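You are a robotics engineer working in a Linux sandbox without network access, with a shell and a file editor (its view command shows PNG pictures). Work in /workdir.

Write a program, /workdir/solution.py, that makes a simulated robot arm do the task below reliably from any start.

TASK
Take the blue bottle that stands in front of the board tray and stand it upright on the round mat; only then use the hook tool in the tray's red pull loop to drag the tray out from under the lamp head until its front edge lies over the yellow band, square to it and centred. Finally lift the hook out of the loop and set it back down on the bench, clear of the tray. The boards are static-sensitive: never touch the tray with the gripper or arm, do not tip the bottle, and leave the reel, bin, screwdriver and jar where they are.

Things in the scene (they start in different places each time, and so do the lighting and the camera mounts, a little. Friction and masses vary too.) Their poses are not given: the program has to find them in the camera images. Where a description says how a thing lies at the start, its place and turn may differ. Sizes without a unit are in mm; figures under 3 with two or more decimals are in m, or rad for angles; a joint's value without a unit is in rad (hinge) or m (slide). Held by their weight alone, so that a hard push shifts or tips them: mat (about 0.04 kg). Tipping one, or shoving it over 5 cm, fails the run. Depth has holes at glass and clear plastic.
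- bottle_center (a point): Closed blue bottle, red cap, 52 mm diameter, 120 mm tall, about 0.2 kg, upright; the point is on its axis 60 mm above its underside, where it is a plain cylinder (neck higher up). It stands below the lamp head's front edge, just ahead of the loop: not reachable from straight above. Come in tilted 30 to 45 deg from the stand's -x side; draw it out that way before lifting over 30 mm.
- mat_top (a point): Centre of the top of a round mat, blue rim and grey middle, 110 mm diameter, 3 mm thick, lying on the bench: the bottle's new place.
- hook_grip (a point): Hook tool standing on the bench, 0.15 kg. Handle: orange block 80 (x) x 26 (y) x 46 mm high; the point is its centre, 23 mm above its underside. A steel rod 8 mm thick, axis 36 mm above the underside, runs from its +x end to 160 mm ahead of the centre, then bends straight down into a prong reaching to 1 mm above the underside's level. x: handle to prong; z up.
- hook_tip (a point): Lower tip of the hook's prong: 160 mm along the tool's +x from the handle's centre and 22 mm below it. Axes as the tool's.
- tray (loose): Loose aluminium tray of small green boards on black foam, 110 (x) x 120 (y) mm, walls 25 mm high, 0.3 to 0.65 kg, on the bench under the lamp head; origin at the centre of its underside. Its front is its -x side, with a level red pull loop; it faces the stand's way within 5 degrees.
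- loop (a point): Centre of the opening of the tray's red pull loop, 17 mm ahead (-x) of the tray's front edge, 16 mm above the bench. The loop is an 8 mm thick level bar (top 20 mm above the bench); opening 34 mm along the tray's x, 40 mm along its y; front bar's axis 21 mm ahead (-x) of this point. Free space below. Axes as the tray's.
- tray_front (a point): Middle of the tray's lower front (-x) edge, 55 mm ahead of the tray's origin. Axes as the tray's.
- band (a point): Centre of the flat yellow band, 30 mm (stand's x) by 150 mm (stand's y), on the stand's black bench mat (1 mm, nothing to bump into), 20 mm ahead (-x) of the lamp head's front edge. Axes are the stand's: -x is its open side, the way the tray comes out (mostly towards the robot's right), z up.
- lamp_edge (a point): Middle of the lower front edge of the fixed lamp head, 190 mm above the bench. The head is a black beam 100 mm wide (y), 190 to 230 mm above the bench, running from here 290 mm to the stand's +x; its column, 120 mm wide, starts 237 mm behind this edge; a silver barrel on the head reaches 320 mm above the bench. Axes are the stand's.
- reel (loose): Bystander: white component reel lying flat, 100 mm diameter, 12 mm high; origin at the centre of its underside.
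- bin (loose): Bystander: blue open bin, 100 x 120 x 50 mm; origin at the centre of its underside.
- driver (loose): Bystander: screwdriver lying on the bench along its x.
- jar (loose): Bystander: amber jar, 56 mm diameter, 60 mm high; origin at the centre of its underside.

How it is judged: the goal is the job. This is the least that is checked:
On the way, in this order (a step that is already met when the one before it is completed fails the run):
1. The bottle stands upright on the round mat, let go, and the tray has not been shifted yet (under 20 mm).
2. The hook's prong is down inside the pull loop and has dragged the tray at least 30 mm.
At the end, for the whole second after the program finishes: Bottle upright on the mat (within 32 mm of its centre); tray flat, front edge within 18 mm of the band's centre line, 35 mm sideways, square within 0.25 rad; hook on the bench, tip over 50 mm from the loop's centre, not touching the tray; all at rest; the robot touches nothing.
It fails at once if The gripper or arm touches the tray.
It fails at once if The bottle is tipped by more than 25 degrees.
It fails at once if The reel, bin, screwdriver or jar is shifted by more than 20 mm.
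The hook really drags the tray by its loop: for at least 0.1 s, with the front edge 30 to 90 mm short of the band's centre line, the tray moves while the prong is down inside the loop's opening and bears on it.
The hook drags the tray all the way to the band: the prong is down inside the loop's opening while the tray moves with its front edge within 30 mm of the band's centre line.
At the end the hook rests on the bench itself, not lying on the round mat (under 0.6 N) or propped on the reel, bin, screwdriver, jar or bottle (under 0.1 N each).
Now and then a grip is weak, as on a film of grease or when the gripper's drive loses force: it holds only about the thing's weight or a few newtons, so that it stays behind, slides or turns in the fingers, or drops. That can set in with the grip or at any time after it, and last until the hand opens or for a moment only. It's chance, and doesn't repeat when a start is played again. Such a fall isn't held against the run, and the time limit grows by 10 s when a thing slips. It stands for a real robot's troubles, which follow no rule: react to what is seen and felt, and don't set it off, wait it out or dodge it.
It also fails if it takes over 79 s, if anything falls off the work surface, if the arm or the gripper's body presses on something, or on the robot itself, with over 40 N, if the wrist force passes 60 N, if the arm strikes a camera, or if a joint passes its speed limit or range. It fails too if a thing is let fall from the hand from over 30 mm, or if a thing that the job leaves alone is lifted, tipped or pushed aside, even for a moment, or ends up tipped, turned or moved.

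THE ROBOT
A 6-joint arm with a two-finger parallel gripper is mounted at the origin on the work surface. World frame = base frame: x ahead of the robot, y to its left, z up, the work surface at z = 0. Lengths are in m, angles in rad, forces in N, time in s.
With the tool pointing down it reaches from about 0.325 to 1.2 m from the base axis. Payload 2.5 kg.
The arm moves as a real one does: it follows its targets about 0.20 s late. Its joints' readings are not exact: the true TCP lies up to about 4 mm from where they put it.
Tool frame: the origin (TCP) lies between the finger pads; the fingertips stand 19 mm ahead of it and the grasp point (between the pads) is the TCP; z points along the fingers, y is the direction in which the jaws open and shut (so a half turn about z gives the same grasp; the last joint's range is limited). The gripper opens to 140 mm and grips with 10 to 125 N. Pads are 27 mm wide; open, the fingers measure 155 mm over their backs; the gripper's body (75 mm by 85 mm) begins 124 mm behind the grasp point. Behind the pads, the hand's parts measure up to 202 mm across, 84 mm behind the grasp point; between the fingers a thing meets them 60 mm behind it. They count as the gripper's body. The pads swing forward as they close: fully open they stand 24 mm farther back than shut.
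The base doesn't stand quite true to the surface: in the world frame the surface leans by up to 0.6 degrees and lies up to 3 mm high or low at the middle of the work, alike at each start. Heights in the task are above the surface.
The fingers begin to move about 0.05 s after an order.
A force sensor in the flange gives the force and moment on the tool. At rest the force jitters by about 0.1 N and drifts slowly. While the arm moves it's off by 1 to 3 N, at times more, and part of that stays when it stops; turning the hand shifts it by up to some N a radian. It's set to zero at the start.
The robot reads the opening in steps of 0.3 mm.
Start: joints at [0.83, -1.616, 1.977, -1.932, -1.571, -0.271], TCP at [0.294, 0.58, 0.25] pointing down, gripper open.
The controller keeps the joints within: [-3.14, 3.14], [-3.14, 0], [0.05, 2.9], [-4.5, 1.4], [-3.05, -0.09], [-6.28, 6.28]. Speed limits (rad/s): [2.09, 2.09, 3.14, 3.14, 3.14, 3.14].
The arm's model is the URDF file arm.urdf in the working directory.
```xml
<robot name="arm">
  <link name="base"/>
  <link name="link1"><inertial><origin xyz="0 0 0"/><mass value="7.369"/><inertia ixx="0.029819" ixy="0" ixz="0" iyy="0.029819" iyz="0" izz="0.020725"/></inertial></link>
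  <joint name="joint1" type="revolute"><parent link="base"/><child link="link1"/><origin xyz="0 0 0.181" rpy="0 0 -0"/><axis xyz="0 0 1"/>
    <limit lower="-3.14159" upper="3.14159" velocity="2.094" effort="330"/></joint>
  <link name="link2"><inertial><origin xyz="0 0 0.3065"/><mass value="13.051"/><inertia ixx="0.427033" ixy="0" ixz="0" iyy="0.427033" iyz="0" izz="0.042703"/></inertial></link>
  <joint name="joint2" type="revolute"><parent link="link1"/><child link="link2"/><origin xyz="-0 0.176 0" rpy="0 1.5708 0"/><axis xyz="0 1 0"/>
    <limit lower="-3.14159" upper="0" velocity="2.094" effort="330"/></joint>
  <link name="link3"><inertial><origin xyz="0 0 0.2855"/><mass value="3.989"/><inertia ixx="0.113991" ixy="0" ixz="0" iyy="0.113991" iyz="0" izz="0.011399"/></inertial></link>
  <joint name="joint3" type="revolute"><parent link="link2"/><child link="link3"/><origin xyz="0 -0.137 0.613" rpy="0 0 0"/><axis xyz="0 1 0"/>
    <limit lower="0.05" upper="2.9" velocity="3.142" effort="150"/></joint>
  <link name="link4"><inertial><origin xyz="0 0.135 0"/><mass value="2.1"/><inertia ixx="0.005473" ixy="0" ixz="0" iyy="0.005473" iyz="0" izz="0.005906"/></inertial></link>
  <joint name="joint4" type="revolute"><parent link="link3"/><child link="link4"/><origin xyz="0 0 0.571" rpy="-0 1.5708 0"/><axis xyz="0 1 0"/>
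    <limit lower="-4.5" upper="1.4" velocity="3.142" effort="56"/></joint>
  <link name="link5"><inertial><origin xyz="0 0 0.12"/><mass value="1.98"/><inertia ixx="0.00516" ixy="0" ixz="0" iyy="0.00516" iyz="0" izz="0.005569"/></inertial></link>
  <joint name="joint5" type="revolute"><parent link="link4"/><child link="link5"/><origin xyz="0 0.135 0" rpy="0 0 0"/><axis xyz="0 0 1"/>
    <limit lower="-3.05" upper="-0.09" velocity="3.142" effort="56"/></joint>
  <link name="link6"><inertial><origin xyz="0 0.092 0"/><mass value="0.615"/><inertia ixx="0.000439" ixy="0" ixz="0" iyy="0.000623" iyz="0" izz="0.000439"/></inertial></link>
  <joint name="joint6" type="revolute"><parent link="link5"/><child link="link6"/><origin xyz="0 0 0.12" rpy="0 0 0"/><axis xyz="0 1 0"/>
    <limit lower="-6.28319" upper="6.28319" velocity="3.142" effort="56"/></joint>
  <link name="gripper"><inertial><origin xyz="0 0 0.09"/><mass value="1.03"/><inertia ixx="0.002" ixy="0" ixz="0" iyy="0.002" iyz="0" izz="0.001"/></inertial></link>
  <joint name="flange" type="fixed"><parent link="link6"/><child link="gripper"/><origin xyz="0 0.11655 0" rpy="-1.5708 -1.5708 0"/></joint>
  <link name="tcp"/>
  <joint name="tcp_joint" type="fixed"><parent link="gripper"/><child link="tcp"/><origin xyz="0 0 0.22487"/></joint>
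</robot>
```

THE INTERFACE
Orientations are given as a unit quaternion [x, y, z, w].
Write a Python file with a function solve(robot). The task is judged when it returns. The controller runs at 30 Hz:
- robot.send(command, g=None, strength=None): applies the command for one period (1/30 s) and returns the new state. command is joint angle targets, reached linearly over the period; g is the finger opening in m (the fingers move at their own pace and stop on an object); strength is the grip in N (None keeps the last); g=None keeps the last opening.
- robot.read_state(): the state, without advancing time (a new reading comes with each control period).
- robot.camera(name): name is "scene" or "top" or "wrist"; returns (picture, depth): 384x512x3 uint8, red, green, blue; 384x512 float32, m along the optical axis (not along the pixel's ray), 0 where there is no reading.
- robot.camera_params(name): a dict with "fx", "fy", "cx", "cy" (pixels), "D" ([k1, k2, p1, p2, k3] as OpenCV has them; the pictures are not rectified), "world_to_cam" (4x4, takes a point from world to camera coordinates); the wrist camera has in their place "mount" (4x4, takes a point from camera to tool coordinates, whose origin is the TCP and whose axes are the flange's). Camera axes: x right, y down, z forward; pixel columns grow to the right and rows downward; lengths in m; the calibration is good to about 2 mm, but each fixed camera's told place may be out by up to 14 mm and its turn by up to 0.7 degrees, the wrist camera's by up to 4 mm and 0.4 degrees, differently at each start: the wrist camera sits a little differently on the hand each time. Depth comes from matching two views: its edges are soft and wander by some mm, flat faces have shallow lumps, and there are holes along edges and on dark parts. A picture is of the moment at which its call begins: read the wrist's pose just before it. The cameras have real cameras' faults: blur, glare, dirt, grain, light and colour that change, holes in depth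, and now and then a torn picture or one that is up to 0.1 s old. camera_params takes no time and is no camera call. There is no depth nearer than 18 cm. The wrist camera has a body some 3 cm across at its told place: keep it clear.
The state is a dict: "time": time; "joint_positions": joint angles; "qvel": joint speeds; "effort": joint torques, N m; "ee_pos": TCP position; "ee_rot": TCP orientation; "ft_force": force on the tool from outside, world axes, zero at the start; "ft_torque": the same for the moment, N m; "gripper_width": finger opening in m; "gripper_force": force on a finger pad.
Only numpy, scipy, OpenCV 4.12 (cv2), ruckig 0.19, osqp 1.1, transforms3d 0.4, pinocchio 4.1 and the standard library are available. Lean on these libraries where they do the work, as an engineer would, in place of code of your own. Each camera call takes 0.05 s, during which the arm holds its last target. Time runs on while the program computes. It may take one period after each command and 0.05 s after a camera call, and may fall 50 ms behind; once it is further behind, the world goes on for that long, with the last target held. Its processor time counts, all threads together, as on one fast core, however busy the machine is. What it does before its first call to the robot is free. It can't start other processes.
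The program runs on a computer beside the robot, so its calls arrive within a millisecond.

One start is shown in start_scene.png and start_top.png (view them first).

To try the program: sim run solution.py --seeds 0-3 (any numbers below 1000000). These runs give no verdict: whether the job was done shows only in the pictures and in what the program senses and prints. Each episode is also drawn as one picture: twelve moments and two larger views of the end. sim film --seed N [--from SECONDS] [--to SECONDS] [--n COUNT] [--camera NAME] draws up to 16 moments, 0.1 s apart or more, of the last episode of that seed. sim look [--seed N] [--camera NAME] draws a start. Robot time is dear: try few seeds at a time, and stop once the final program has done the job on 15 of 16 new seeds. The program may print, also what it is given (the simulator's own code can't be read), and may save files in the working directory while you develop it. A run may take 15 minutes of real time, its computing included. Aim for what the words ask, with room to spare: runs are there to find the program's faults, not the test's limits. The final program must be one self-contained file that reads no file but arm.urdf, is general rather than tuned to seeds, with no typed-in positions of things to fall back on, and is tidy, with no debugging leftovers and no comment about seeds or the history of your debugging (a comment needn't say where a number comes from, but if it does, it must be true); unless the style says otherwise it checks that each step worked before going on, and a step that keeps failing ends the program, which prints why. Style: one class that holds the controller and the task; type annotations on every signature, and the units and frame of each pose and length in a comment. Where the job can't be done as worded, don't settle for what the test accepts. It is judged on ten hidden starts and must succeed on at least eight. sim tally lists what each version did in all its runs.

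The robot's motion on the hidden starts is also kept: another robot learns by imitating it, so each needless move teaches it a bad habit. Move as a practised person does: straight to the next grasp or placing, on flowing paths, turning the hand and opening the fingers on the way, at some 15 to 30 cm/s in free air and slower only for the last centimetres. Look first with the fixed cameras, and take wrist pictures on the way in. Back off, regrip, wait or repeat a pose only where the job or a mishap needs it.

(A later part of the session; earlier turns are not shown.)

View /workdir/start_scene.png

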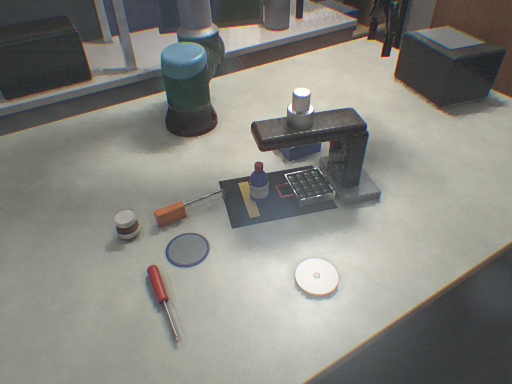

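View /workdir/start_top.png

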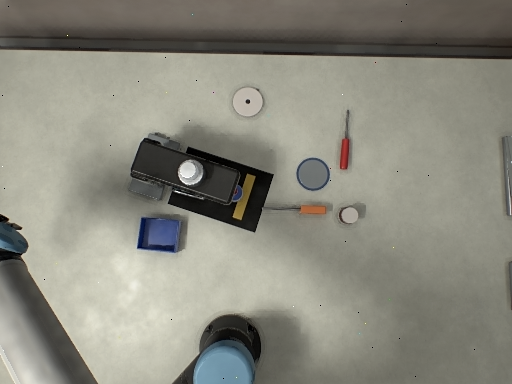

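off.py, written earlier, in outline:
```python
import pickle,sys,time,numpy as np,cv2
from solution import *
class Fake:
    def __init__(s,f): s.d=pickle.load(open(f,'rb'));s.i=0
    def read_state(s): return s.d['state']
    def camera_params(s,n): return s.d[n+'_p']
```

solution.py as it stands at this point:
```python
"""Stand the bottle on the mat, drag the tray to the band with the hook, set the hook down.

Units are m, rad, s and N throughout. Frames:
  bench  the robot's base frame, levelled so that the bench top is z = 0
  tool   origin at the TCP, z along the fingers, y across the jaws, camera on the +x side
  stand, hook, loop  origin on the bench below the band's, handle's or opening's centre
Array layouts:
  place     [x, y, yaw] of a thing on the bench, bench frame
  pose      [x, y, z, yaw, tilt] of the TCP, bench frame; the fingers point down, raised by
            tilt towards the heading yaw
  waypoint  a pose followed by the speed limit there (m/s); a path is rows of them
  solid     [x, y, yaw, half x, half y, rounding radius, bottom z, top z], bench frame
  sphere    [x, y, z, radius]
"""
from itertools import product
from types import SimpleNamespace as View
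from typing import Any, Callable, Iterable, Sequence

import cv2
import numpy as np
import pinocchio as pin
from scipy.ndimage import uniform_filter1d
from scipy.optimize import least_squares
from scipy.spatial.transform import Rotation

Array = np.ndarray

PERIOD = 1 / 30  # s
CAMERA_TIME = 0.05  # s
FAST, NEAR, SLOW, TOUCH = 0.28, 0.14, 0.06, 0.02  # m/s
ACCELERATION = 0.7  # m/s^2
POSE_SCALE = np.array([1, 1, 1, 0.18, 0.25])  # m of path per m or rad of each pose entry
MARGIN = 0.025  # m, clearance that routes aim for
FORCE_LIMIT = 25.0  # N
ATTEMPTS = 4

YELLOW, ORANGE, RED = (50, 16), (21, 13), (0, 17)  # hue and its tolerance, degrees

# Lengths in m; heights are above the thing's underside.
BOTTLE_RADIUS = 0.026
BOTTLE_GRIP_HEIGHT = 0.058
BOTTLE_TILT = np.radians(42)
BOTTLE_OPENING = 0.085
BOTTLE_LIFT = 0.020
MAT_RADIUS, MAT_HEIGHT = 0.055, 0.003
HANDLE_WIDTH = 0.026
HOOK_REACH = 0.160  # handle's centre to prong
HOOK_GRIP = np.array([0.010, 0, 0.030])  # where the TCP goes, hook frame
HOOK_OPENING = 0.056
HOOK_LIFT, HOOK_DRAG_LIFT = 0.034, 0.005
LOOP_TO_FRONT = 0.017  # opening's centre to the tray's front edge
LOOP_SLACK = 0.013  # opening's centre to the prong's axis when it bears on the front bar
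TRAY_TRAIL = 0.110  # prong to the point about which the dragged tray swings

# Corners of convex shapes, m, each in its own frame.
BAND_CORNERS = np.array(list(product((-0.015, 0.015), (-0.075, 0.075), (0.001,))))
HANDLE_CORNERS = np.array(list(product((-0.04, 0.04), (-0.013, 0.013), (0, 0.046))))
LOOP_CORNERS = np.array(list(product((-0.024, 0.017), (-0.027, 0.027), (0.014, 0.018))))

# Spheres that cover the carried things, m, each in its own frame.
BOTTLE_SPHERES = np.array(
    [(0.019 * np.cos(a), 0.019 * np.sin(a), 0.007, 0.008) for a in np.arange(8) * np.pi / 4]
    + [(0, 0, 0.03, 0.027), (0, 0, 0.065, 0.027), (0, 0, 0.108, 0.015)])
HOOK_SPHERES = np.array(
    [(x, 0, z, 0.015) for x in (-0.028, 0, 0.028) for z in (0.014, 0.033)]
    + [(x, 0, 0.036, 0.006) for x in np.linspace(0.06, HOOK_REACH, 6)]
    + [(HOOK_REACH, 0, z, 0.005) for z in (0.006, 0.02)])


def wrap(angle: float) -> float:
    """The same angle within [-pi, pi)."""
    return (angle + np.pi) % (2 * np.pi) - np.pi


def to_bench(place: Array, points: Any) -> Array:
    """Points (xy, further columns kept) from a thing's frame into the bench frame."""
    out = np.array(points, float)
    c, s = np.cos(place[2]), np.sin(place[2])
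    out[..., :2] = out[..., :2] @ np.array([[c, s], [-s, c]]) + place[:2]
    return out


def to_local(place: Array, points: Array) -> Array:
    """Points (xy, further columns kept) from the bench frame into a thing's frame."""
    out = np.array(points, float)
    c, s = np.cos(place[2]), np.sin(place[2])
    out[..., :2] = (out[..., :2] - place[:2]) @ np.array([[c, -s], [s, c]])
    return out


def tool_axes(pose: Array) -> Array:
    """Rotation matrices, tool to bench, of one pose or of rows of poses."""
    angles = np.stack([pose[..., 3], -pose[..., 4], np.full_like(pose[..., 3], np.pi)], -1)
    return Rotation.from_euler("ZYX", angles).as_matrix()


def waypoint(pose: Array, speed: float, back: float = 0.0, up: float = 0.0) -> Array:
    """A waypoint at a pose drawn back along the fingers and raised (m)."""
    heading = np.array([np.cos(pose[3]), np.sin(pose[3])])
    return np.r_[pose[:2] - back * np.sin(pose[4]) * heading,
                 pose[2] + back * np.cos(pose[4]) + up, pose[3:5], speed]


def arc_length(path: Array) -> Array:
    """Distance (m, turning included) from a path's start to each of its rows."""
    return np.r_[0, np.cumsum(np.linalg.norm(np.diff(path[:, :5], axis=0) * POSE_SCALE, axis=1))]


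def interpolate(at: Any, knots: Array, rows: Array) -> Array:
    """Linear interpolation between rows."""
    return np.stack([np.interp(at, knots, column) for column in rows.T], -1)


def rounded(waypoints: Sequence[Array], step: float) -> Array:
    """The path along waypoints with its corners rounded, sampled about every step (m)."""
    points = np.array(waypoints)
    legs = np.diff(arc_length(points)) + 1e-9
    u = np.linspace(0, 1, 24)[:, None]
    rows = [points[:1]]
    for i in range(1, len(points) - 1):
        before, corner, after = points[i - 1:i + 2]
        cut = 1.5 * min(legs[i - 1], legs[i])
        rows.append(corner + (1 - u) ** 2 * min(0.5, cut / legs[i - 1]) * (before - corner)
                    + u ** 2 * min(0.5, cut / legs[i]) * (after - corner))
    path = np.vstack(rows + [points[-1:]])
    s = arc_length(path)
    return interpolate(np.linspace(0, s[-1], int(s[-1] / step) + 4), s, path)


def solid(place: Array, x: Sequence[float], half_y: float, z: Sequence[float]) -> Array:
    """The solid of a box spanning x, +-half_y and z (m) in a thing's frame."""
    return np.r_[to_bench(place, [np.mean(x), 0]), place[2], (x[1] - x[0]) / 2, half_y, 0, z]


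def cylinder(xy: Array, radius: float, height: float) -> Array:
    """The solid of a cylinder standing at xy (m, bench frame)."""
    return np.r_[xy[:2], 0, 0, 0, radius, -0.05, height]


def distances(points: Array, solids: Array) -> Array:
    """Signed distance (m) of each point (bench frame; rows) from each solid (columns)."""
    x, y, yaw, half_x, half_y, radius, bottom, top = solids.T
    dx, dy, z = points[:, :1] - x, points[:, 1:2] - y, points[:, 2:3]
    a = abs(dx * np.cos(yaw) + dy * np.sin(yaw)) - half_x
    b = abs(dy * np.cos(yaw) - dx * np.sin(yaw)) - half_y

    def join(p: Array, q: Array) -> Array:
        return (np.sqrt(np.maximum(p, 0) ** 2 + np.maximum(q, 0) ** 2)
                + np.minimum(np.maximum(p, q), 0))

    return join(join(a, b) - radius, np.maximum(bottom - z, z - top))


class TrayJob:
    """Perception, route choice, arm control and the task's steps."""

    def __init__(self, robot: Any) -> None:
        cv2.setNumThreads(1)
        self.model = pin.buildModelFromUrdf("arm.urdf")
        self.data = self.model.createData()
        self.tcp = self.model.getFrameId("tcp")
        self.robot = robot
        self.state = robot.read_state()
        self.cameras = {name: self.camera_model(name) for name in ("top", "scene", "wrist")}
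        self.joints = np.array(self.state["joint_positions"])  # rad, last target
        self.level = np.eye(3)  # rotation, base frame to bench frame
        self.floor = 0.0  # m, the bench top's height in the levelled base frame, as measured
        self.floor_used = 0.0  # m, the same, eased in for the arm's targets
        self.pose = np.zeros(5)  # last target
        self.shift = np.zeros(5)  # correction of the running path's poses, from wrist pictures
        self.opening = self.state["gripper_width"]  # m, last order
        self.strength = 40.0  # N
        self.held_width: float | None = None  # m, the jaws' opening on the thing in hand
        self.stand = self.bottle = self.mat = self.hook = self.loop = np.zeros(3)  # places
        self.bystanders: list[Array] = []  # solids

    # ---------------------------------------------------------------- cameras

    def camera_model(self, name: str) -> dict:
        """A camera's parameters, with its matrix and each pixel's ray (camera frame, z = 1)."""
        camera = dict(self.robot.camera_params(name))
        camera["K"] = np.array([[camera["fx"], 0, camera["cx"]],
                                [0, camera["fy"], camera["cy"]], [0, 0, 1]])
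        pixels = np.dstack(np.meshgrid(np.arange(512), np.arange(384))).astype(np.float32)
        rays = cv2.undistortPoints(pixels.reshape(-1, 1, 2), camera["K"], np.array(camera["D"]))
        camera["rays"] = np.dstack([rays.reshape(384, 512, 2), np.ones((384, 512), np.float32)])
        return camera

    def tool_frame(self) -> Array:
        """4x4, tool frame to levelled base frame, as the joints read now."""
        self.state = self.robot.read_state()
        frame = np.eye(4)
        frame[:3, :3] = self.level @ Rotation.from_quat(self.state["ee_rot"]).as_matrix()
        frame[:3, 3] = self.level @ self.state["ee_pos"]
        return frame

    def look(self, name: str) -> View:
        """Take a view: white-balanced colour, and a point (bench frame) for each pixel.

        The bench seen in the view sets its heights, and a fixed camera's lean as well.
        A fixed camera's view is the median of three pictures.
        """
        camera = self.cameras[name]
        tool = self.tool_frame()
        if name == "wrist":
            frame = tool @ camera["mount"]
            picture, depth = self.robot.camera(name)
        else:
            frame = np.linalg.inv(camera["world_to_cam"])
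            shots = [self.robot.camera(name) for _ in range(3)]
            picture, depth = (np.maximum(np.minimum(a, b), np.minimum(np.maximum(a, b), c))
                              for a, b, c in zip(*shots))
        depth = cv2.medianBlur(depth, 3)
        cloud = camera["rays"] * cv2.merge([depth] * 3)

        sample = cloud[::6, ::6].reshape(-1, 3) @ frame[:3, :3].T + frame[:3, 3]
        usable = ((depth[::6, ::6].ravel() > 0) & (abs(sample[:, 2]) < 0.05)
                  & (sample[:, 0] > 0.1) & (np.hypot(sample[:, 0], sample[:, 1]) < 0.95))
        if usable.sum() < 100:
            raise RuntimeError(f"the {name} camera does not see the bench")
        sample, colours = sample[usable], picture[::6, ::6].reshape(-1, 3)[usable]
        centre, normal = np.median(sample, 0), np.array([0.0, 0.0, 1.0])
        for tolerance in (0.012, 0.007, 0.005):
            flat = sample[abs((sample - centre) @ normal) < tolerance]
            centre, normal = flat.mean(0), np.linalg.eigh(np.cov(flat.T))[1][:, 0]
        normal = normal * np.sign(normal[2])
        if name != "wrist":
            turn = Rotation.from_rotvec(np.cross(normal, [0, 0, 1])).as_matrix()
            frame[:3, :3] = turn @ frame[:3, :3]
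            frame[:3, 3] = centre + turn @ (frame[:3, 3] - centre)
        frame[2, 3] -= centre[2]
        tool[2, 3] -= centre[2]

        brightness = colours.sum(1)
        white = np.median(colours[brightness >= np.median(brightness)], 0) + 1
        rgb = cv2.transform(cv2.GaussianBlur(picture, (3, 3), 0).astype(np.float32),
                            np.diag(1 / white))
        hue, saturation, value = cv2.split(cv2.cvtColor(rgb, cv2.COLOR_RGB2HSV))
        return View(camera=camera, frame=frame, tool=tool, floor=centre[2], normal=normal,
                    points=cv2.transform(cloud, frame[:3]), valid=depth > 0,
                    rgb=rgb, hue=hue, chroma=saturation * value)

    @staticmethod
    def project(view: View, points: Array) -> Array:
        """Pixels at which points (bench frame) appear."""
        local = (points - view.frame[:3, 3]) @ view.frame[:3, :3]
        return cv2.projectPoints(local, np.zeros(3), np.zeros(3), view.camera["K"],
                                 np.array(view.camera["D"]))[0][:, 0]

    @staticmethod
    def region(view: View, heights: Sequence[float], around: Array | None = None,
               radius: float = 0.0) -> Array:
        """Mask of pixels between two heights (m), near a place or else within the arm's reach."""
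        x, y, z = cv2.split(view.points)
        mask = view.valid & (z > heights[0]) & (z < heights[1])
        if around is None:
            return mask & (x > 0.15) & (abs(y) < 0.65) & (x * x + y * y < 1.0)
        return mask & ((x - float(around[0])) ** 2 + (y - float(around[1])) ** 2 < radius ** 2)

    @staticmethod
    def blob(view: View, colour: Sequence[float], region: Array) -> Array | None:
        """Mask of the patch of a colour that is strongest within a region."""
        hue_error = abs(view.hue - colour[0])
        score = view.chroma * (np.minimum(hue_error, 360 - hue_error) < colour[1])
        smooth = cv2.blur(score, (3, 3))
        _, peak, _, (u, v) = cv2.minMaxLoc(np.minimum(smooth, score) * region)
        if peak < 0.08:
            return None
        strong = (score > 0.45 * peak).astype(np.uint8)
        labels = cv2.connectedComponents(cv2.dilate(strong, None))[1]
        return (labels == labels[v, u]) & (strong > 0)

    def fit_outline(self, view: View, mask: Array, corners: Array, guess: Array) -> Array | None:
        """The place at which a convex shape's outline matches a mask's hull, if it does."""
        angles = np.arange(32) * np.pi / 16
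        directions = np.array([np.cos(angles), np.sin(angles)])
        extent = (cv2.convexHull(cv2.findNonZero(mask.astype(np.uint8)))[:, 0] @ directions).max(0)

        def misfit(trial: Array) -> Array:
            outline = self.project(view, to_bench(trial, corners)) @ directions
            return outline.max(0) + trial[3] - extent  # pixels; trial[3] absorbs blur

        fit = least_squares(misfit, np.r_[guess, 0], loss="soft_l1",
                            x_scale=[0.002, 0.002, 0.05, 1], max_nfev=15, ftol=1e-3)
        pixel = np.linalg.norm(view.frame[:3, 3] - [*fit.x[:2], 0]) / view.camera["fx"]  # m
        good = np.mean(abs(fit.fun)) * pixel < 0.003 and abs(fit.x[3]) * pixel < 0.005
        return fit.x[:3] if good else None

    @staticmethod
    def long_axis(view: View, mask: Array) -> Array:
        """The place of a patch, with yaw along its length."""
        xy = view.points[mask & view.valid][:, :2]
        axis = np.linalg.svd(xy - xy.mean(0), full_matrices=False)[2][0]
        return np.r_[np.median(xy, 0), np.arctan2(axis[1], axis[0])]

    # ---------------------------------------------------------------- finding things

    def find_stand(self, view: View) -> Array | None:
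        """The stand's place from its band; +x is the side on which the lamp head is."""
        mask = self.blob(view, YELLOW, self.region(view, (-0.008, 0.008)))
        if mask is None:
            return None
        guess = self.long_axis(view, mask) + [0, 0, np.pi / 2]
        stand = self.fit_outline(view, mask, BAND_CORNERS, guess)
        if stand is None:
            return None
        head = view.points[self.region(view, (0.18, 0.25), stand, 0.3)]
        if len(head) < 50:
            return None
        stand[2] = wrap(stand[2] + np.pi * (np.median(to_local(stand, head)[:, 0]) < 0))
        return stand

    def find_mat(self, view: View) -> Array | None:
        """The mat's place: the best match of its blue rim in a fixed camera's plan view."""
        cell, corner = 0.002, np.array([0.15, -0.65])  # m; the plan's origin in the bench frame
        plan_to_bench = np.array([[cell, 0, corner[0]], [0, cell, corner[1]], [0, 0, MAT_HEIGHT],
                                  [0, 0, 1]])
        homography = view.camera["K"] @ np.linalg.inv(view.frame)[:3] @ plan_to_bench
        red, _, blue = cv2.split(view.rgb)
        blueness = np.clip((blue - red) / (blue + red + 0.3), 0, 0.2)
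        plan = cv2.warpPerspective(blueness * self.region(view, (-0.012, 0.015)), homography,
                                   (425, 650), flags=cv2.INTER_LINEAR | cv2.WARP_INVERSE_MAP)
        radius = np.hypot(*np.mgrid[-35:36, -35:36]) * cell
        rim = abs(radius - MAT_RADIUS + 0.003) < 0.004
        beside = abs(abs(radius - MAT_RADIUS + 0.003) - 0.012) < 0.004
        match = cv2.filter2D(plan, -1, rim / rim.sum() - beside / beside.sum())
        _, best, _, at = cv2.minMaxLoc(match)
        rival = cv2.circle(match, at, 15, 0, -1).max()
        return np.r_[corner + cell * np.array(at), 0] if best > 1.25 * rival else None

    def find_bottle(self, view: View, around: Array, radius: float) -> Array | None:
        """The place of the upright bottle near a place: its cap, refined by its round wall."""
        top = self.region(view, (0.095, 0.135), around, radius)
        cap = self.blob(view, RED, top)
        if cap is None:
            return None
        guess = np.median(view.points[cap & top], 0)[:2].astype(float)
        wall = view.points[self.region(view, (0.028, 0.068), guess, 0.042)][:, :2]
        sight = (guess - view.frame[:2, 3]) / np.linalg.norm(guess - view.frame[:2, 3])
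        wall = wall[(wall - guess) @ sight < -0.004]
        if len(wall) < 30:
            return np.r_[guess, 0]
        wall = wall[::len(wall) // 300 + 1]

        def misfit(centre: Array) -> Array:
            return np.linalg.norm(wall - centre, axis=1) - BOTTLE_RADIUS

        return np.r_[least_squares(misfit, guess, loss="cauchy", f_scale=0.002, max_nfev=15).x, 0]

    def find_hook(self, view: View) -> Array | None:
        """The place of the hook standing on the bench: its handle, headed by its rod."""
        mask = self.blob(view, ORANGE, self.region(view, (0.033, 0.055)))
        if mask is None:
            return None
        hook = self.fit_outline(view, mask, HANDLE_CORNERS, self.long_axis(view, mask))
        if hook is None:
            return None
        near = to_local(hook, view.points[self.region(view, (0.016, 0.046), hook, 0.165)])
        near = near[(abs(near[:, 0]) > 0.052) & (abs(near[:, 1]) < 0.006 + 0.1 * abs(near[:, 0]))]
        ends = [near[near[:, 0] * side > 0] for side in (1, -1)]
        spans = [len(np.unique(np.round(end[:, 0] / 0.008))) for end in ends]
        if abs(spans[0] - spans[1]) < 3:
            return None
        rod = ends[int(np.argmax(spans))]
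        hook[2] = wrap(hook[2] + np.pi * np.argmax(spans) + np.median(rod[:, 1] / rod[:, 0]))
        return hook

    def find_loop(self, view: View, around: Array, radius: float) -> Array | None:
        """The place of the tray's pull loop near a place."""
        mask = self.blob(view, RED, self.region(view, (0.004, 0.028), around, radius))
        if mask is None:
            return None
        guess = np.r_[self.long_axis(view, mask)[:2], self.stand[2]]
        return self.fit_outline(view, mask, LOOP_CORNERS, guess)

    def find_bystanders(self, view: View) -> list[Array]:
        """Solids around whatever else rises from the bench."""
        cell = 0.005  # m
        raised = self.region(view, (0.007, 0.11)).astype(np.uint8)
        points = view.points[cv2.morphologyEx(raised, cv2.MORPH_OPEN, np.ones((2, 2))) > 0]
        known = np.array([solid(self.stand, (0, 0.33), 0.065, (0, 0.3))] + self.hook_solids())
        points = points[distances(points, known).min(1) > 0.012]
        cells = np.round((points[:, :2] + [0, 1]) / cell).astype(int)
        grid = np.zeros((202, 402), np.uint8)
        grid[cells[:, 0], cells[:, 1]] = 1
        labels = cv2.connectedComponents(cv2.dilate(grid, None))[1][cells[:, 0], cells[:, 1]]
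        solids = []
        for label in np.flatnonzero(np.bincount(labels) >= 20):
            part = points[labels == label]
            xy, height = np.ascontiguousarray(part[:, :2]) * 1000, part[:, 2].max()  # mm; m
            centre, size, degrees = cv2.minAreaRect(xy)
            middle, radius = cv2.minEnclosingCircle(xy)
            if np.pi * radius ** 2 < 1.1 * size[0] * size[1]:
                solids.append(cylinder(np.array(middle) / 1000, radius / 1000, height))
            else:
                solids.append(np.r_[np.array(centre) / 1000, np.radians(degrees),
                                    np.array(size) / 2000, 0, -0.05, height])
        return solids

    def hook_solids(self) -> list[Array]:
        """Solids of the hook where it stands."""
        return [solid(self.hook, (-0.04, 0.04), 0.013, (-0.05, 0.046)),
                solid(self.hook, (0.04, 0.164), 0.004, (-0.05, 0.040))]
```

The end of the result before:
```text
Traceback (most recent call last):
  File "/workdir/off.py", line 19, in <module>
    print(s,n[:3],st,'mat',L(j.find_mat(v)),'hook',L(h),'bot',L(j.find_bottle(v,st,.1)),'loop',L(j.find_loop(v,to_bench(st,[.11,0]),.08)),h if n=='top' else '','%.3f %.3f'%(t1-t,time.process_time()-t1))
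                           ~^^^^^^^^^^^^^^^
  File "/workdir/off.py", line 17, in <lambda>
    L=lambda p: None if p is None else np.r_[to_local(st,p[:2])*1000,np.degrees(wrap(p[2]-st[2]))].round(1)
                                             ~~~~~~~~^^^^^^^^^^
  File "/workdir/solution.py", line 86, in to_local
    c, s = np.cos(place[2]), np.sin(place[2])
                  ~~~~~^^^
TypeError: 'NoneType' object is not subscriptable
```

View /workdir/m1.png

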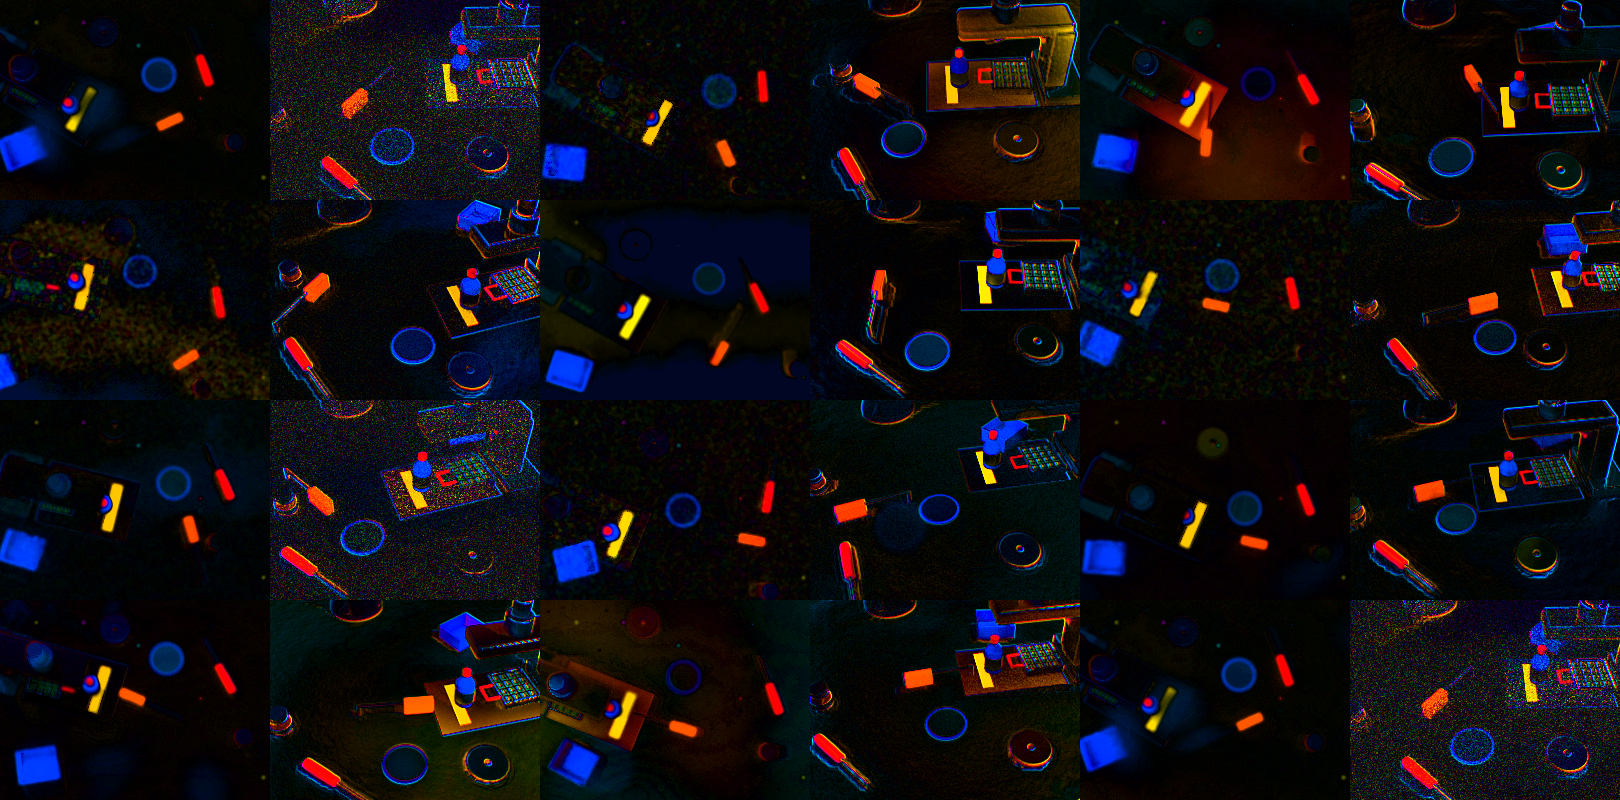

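```bash
cd /workdir; python3 - <<'E'
s=open('solution.py').read()
a=s.index("    @staticmethod\n    def blob(");b=s.index("    def fit_outline")
s=s[:a]+'''    @staticmethod
    def patches(view: View, colour: Sequence[float], region: Array) -> Iterator[Array]:
        """Masks of the patch of a colour that is strongest in a region, at several thresholds."""
        hue_error = abs(view.hue - colour[0])
        score = view.chroma * (np.minimum(hue_error, 360 - hue_error) < colour[1])
        _, peak, _, (u, v) = cv2.minMaxLoc(np.minimum(cv2.blur(score, (3, 3)), score) * region)
        if peak < 0.08:
            return
        for share in (0.45, 0.25, 0.65):
            strong = (score > share * peak).astype(np.uint8)
            labels = cv2.connectedComponents(cv2.dilate(strong, None))[1]
            yield (labels == labels[v, u]) & (strong > 0)

'''+s[b:]
a=s.index("    @staticmethod\n    def long_axis(");b=s.index("    # ---------------------------------------------------------------- finding")
s=s[:a]+'''    def locate(self, view: View, colour: Sequence[float], region: Array, corners: Array,
               yaw: float | None = None) -> Array | None:
        """The place of a coloured convex shape; without a rough yaw, up to a half turn."""
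        for mask in self.patches(view, colour, region):
            xy = view.points[mask & view.valid][:, :2]
            if len(xy) < 12:
                continue
            axis = np.linalg.eigh(np.cov(xy.T))[1][:, 1 - np.argmax(np.ptp(corners[:, :2], 0))]
            guess = np.r_[np.median(xy, 0), np.arctan2(axis[1], axis[0]) if yaw is None else yaw]
            place = self.fit_outline(view, mask, corners, guess)
            if place is not None:
                return place
        return None

'''+s[b:]
s=s.replace('''        mask = self.blob(view, YELLOW, self.region(view, (-0.008, 0.008)))
        if mask is None:
            return None
        guess = self.long_axis(view, mask) + [0, 0, np.pi / 2]
        stand = self.fit_outline(view, mask, BAND_CORNERS, guess)
''','''        stand = self.locate(view, YELLOW, self.region(view, (-0.008, 0.008)), BAND_CORNERS)
''').replace("self.blob(view, RED, top)","next(self.patches(view, RED, top), None)").replace('''        mask = self.blob(view, ORANGE, self.region(view, (0.033, 0.055)))
        if mask is None:
            return None
        hook = self.fit_outline(view, mask, HANDLE_CORNERS, self.long_axis(view, mask))
''','''        hook = self.locate(view, ORANGE, self.region(view, (0.033, 0.055)), HANDLE_CORNERS)
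''').replace('''        mask = self.blob(view, RED, self.region(view, (0.004, 0.028), around, radius))
        if mask is None:
            return None
        guess = np.r_[self.long_axis(view, mask)[:2], self.stand[2]]
        return self.fit_outline(view, mask, LOOP_CORNERS, guess)
''','''        region = self.region(view, (0.004, 0.028), around, radius)
        return self.locate(view, RED, region, LOOP_CORNERS, self.stand[2])
''').replace("Iterable, Seq","Iterable, Iterator, Seq")
open('solution.py','w').write(s)
E
OMP_NUM_THREADS=1 python3 off.py
```

View /workdir/m1.png

```text
Traceback (most recent call last):
  File "/workdir/off.py", line 19, in <module>
    print(s,n[:3],st,'mat',L(j.find_mat(v)),'hook',L(h),'bot',L(j.find_bottle(v,st,.1)),'loop',L(j.find_loop(v,to_bench(st,[.11,0]),.08)),h if n=='top' else '','%.3f %.3f'%(t1-t,time.process_time()-t1))
                           ~^^^^^^^^^^^^^^^
  File "/workdir/off.py", line 17, in <lambda>
    L=lambda p: None if p is None else np.r_[to_local(st,p[:2])*1000,np.degrees(wrap(p[2]-st[2]))].round(1)
                                             ~~~~~~~~^^^^^^^^^^
  File "/workdir/solution.py", line 86, in to_local
    c, s = np.cos(place[2]), np.sin(place[2])
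                  ~~~~~^^^
TypeError: 'NoneType' object is not subscriptable
```

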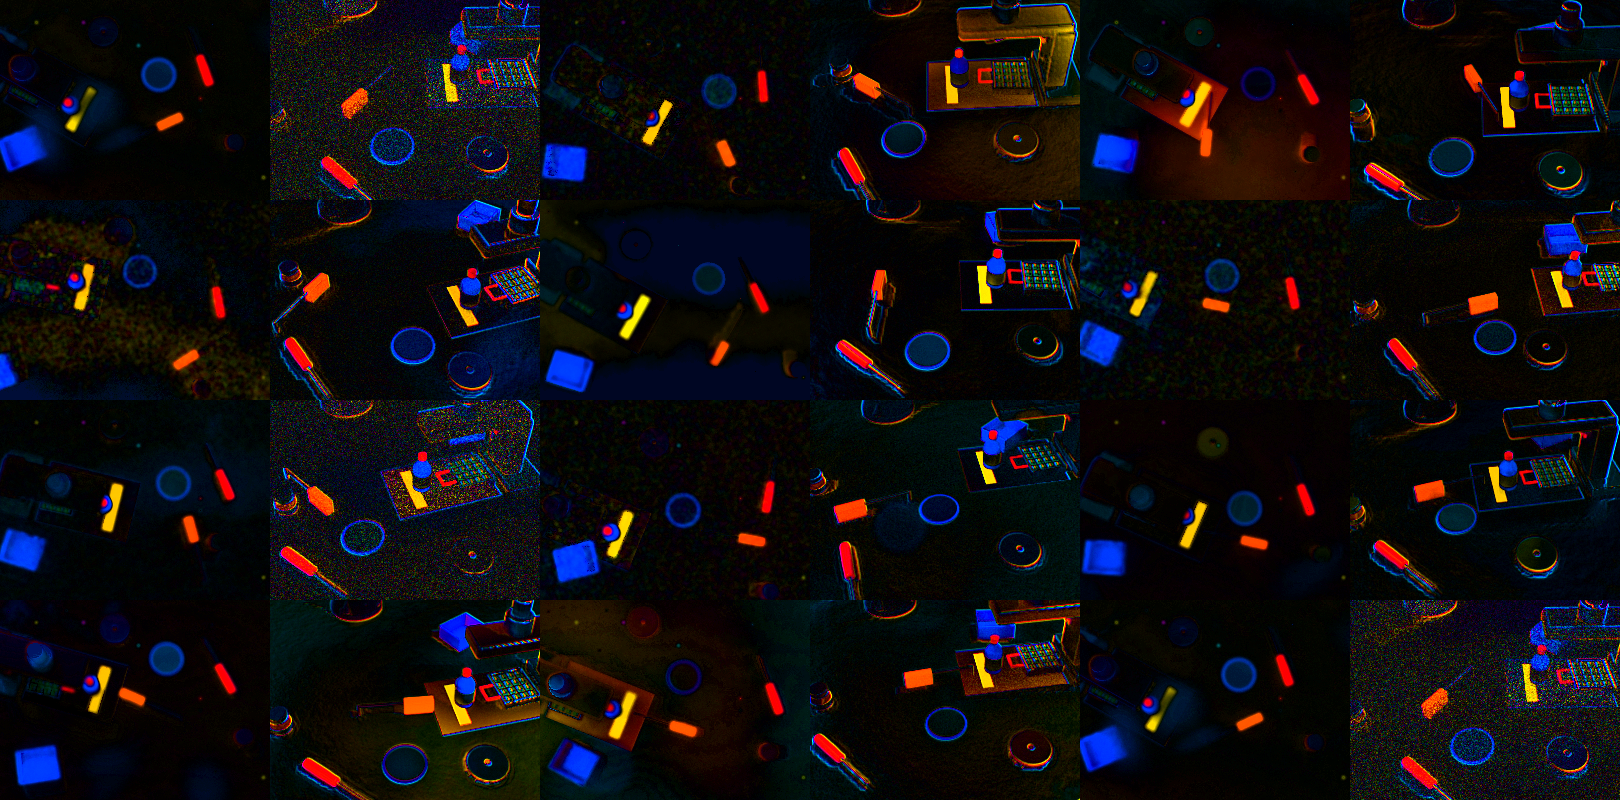

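```bash
cd /workdir; cat > t.py <<'E'
from off import *
import solution
ls=solution.least_squares
def w(*a,**k):
    r=ls(*a,**k);print(a[1],r.x,np.mean(abs(r.fun)),r.nfev);return r
solution.least_squares=w
for s in (0,2):
  j=TrayJob(Fake('data/s%d.pkl'%s));v=j.look('top')
  for m in j.patches(v,YELLOW,j.region(v,(-.008,.008))): print(m.sum(),np.argwhere(m).mean(0),np.percentile(v.hue[m],[5,50,95]))
  print(j.find_stand(v))
E
python3 t.py
```

```text
128 [192.922 202.656] [50.299 52.292 54.468]
189 [192.265 203.296] [49.046 52.445 57.049]
80 [193.75  202.062] [50.686 52.272 53.816]
[ 0.491  0.102 -2.134  0.   ] [  0.492   0.101  -1.948 -12.814] 4.253458061860544 6
[ 0.494  0.102 -2.197  0.   ] [  0.495   0.1    -2.247 -11.109] 3.4919527702169324 8
[ 0.488  0.105 -2.075  0.   ] [  0.49    0.105  -2.052 -14.525] 4.415675492896614 6
None
306 [193.582 246.647] [43.659 46.409 47.908]
413 [193.329 246.889] [41.347 46.022 48.254]
122 [204.697 240.18 ] [45.535 46.856 47.908]
[ 0.474 -0.037 -2.067  0.   ] [ 0.494 -0.04  -2.068 -0.992] 0.29877762928833607 8
[ 0.494 -0.04   1.073]
```

```bash
cd /workdir; python3 - <<'E'
s=open('solution.py').read()
a=s.index("    @staticmethod\n    def patches(");b=s.index("    def fit_outline")
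s=s[:a]+'''    @staticmethod
    def patches(view: View, colour: Sequence[float], region: Array, size: float) -> Iterator[Array]:
        """Masks, at several thresholds, of the thing that shows a colour most in a region.

        Pieces count as one thing if they lie within size (m) of its most coloured spot.
        """
        hue_error = abs(view.hue - colour[0])
        score = view.chroma * (np.minimum(hue_error, 360 - hue_error) < colour[1])
        _, peak, _, (u, v) = cv2.minMaxLoc(np.minimum(cv2.blur(score, (3, 3)), score) * region)
        if peak < 0.08:
            return
        for share in (0.45, 0.25, 0.65):
            strong = score > share * peak
            count, labels = cv2.connectedComponents(strong.astype(np.uint8))
            inside = strong & region
            near = np.linalg.norm(view.points[inside] - view.points[v, u], axis=1) < size
            areas = np.bincount(labels[inside][near], minlength=count)
            yield (areas > 0.12 * areas.max())[labels]

'''+s[b:]
s=s.replace("self.patches(view, colour, region):","self.patches(view, colour, region, np.linalg.norm(np.ptp(corners, 0))):").replace("self.patches(view, RED, top)","self.patches(view, RED, top, BOTTLE_RADIUS)")
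open('solution.py','w').write(s)
E
OMP_NUM_THREADS=1 python3 off.py
```

```text
0 top [0.535 0.079 1.067] mat [-168.3 -219.8  -61.1] hook [-268.   -98.4   52.2] bot [ 25.3   5.8 -61.1] loop None [ 0.492 -0.203  1.978] 0.016 0.071
0 sce [0.526 0.075 1.068] mat [-167.3 -215.9  -61.2] hook [-264.2  -90.5   55.8] bot [ 28.   13.9 -61.2] loop [111.2  -2.2   9.2]  0.007 0.082
2 top [ 0.494 -0.04   1.073] mat [-127.  -189.   -61.5] hook [-238.6  -17.5  -39. ] bot [ 16.3   5.  -61.5] loop None [ 0.396 -0.258  0.394] 0.006 0.049
2 sce [ 0.481 -0.037  1.136] mat [-134.7 -178.4  -65.1] hook [-231.4    1.   -38.8] bot [ 28.4   6.9 -65.1] loop [105.    8.2  -7.3]  0.005 0.057
4 top [ 0.549 -0.005  1.07 ] mat None hook [-91.2  94.1 -67.6] bot [ 32.3   0.3 -61.3] loop None [ 0.423 -0.039 -0.11 ] 0.006 0.069
4 sce [ 0.543 -0.015  1.1  ] mat [-149.  -160.1  -63. ] hook None bot [ 32.7   2.8 -63. ] loop [101.    1.   -3.7]  0.005 0.071
9 top [0.627 0.08  1.322] mat [-169.1  -89.   -75.8] hook [-371.1  163.9 -136.5] bot [ 17.9  -1.  -75.8] loop None [ 0.377 -0.24  -1.06 ] 0.009 0.101
9 sce [0.604 0.08  1.308] mat [-166.3  -96.   -75. ] hook [-369.2  155.5 -139.3] bot [ 20.9  -1.  -75. ] loop [103.8   4.8   3.8]  0.008 0.097
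11 top [0.494 0.06  1.063] mat None hook [-294.6  -28.1  -92.5] bot [ 32.5   2.  -60.9] loop None [ 0.375 -0.211 -0.552] 0.010 0.056
11 sce [0.5   0.048 1.076] mat [-155.8 -229.3  -61.6] hook None bot [ 32.5   6.8 -61.6] loop [92.9 15.3 -2.4]  0.008 0.064
13 top [0.59  0.161 1.129] mat [-209.8 -161.1  -64.7] hook [-231.7  -61.9 -167.9] bot [ 30.5   9.6 -64.7] loop None [ 0.547 -0.075 -1.801] 0.007 0.068
13 sce [0.574 0.151 1.126] mat [-209.2 -161.9  -64.5] hook [-231.2  -58.6 -171. ] bot [ 28.6  12.7 -64.5] loop [91.2 16.4 -6.4]  0.007 0.080
14 top [ 0.509 -0.012  1.364] mat None hook [-258.3   12.9  119.5] bot [ 23.9   0.2 -78.1] loop None [ 0.444 -0.262 -2.834] 0.009 0.073
14 sce [ 0.507 -0.016  1.352] mat [-175.  -126.   -77.4] hook None bot [ 26.5   4.4 -77.4] loop [102.4   0.    0.7]  0.009 0.090
16 top [0.454 0.101 1.186] mat [-166.3 -145.3  -68. ] hook [-401.6 -130.1    9.8] bot [ 20.3   6.5 -68. ] loop None [ 0.424 -0.32   1.358] 0.008 0.065
16 sce [0.468 0.121 1.181] mat [-164.  -145.4  -67.7] hook None bot [ 21.2   8.1 -67.7] loop [103.8 -14.1   0.1]  0.007 0.084
17 top [0.453 0.01  1.174] mat [-130.5 -114.3  -67.3] hook [-197.8  -24.9    9.5] bot [ 19.7 -10.3 -67.3] loop None [ 0.4   -0.182  1.341] 0.006 0.055
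17 sce [ 0.472 -0.001  1.185] mat [-131.5 -115.8  -67.9] hook None bot [ 27.7 -11.7 -67.9] loop [93.1 -4.3  2.1]  0.006 0.078
22 top [0.59  0.038 1.276] mat [-182.6 -155.8  -73.1] hook [-110.2   -0.9  173. ] bot [ 21.    0.2 -73.1] loop None [ 0.559 -0.068 -1.988] 0.006 0.081
22 sce [0.583 0.049 1.27 ] mat [-179.9 -159.5  -72.8] hook [-108.4    0.7  168.6] bot [ 21.3   4.  -72.8] loop [99.9  6.7  4.3]  0.007 0.063
32 top [0.489 0.101 1.153] mat [-134.3 -192.1  -66.1] hook [-195.2  -33.4    4.3] bot [ 29.2  -4.6 -66.1] loop None [ 0.44  -0.091  1.229] 0.007 0.057
32 sce [0.484 0.077 1.154] mat [-134.6 -191.2  -66.1] hook [-192.9  -30.9    9.8] bot [ 27.6  -0.2 -66.1] loop [102.    9.7   2.1]  0.007 0.077
```

```bash
cd /workdir; cat > t.py <<'E'
from off import *
out=[]
for s in S:
  j=TrayJob(Fake('data/s%d.pkl'%s));v=j.look('scene')
  row=[]
  for col,h,sz,C in ((ORANGE,(.033,.055),.1,HANDLE_CORNERS),(YELLOW,(-.008,.008),.15,BAND_CORNERS)):
    m=next(j.patches(v,col,j.region(v,h),sz));c=np.argwhere(m).mean(0).astype(int)
    print(s,np.percentile(v.hue[m],[5,50,95]),np.median(v.chroma[m]),j.locate(v,col,j.region(v,h),C))
    im=np.clip(v.rgb[...,::-1]*200,0,255).astype('u1');i2=im.copy();i2[m]=(0,255,0);i2[j.region(v,(.016,.046))&~m]=(255,0,0)
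    row+=[x[c[0]-40:c[0]+40,c[1]-40:c[1]+40] for x in (im,i2)]
  out.append(np.vstack(row))
cv2.imwrite('m2.png',cv2.resize(np.hstack(out),None,fx=2.2,fy=2.2,interpolation=0))
E
python3 t.py
```

View /workdir/m2.png

View /workdir/m1.png

```text
0 [13.516 19.548 23.479] 0.3383766 [ 0.477 -0.2    1.977]
0 [40.84  52.154 59.626] 0.31367353 [ 0.526  0.075 -2.074]
2 [16.668 20.231 24.414] 0.37772667 [ 0.382 -0.246 -2.726]
2 [42.673 48.269 49.514] 0.35468805 [ 0.481 -0.036 -2.005]
4 [11.965 16.998 18.312] 0.45136136 None
4 [45.308 49.937 50.731] 0.5024153 [ 0.543 -0.015 -2.042]
9 [13.704 18.452 21.606] 0.37061208 [ 0.359 -0.236  2.12 ]
9 [36.774 41.498 44.972] 0.32330593 [ 0.604  0.08  -1.835]
11 [11.166 16.679 20.735] 0.4964948 None
11 [46.357 56.173 61.4  ] 0.50234276 [ 0.5    0.048 -2.066]
13 [18.294 20.798 22.158] 0.3909456 [ 0.527 -0.083  1.36 ]
13 [40.634 48.671 57.463] 0.3484238 [ 0.574  0.151 -2.009]
14 [13.719 20.19  26.576] 0.4917475 [ 0.438 -0.264 -2.896]
14 [40.945 47.156 50.491] 0.4991393 [ 0.507 -0.016 -1.772]
16 [11.886 15.164 17.051] 0.35086077 None
16 [44.999 53.604 61.073] 0.44287047 [ 0.468  0.121 -1.961]
17 [13.788 16.169 18.284] 0.32076395 [ 0.419 -0.19   1.37 ]
17 [44.018 47.194 48.185] 0.3112323 [ 0.472 -0.    -1.961]
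22 [20.131 23.358 24.886] 0.5123771 [ 0.55  -0.054  1.131]
22 [41.918 49.451 52.522] 0.46135667 [ 0.583  0.049 -1.871]
32 [16.577 20.299 22.209] 0.40503985 [ 0.434 -0.113  1.237]
32 [42.83  50.527 54.266] 0.3729048 [ 0.484  0.077 -1.988]
```

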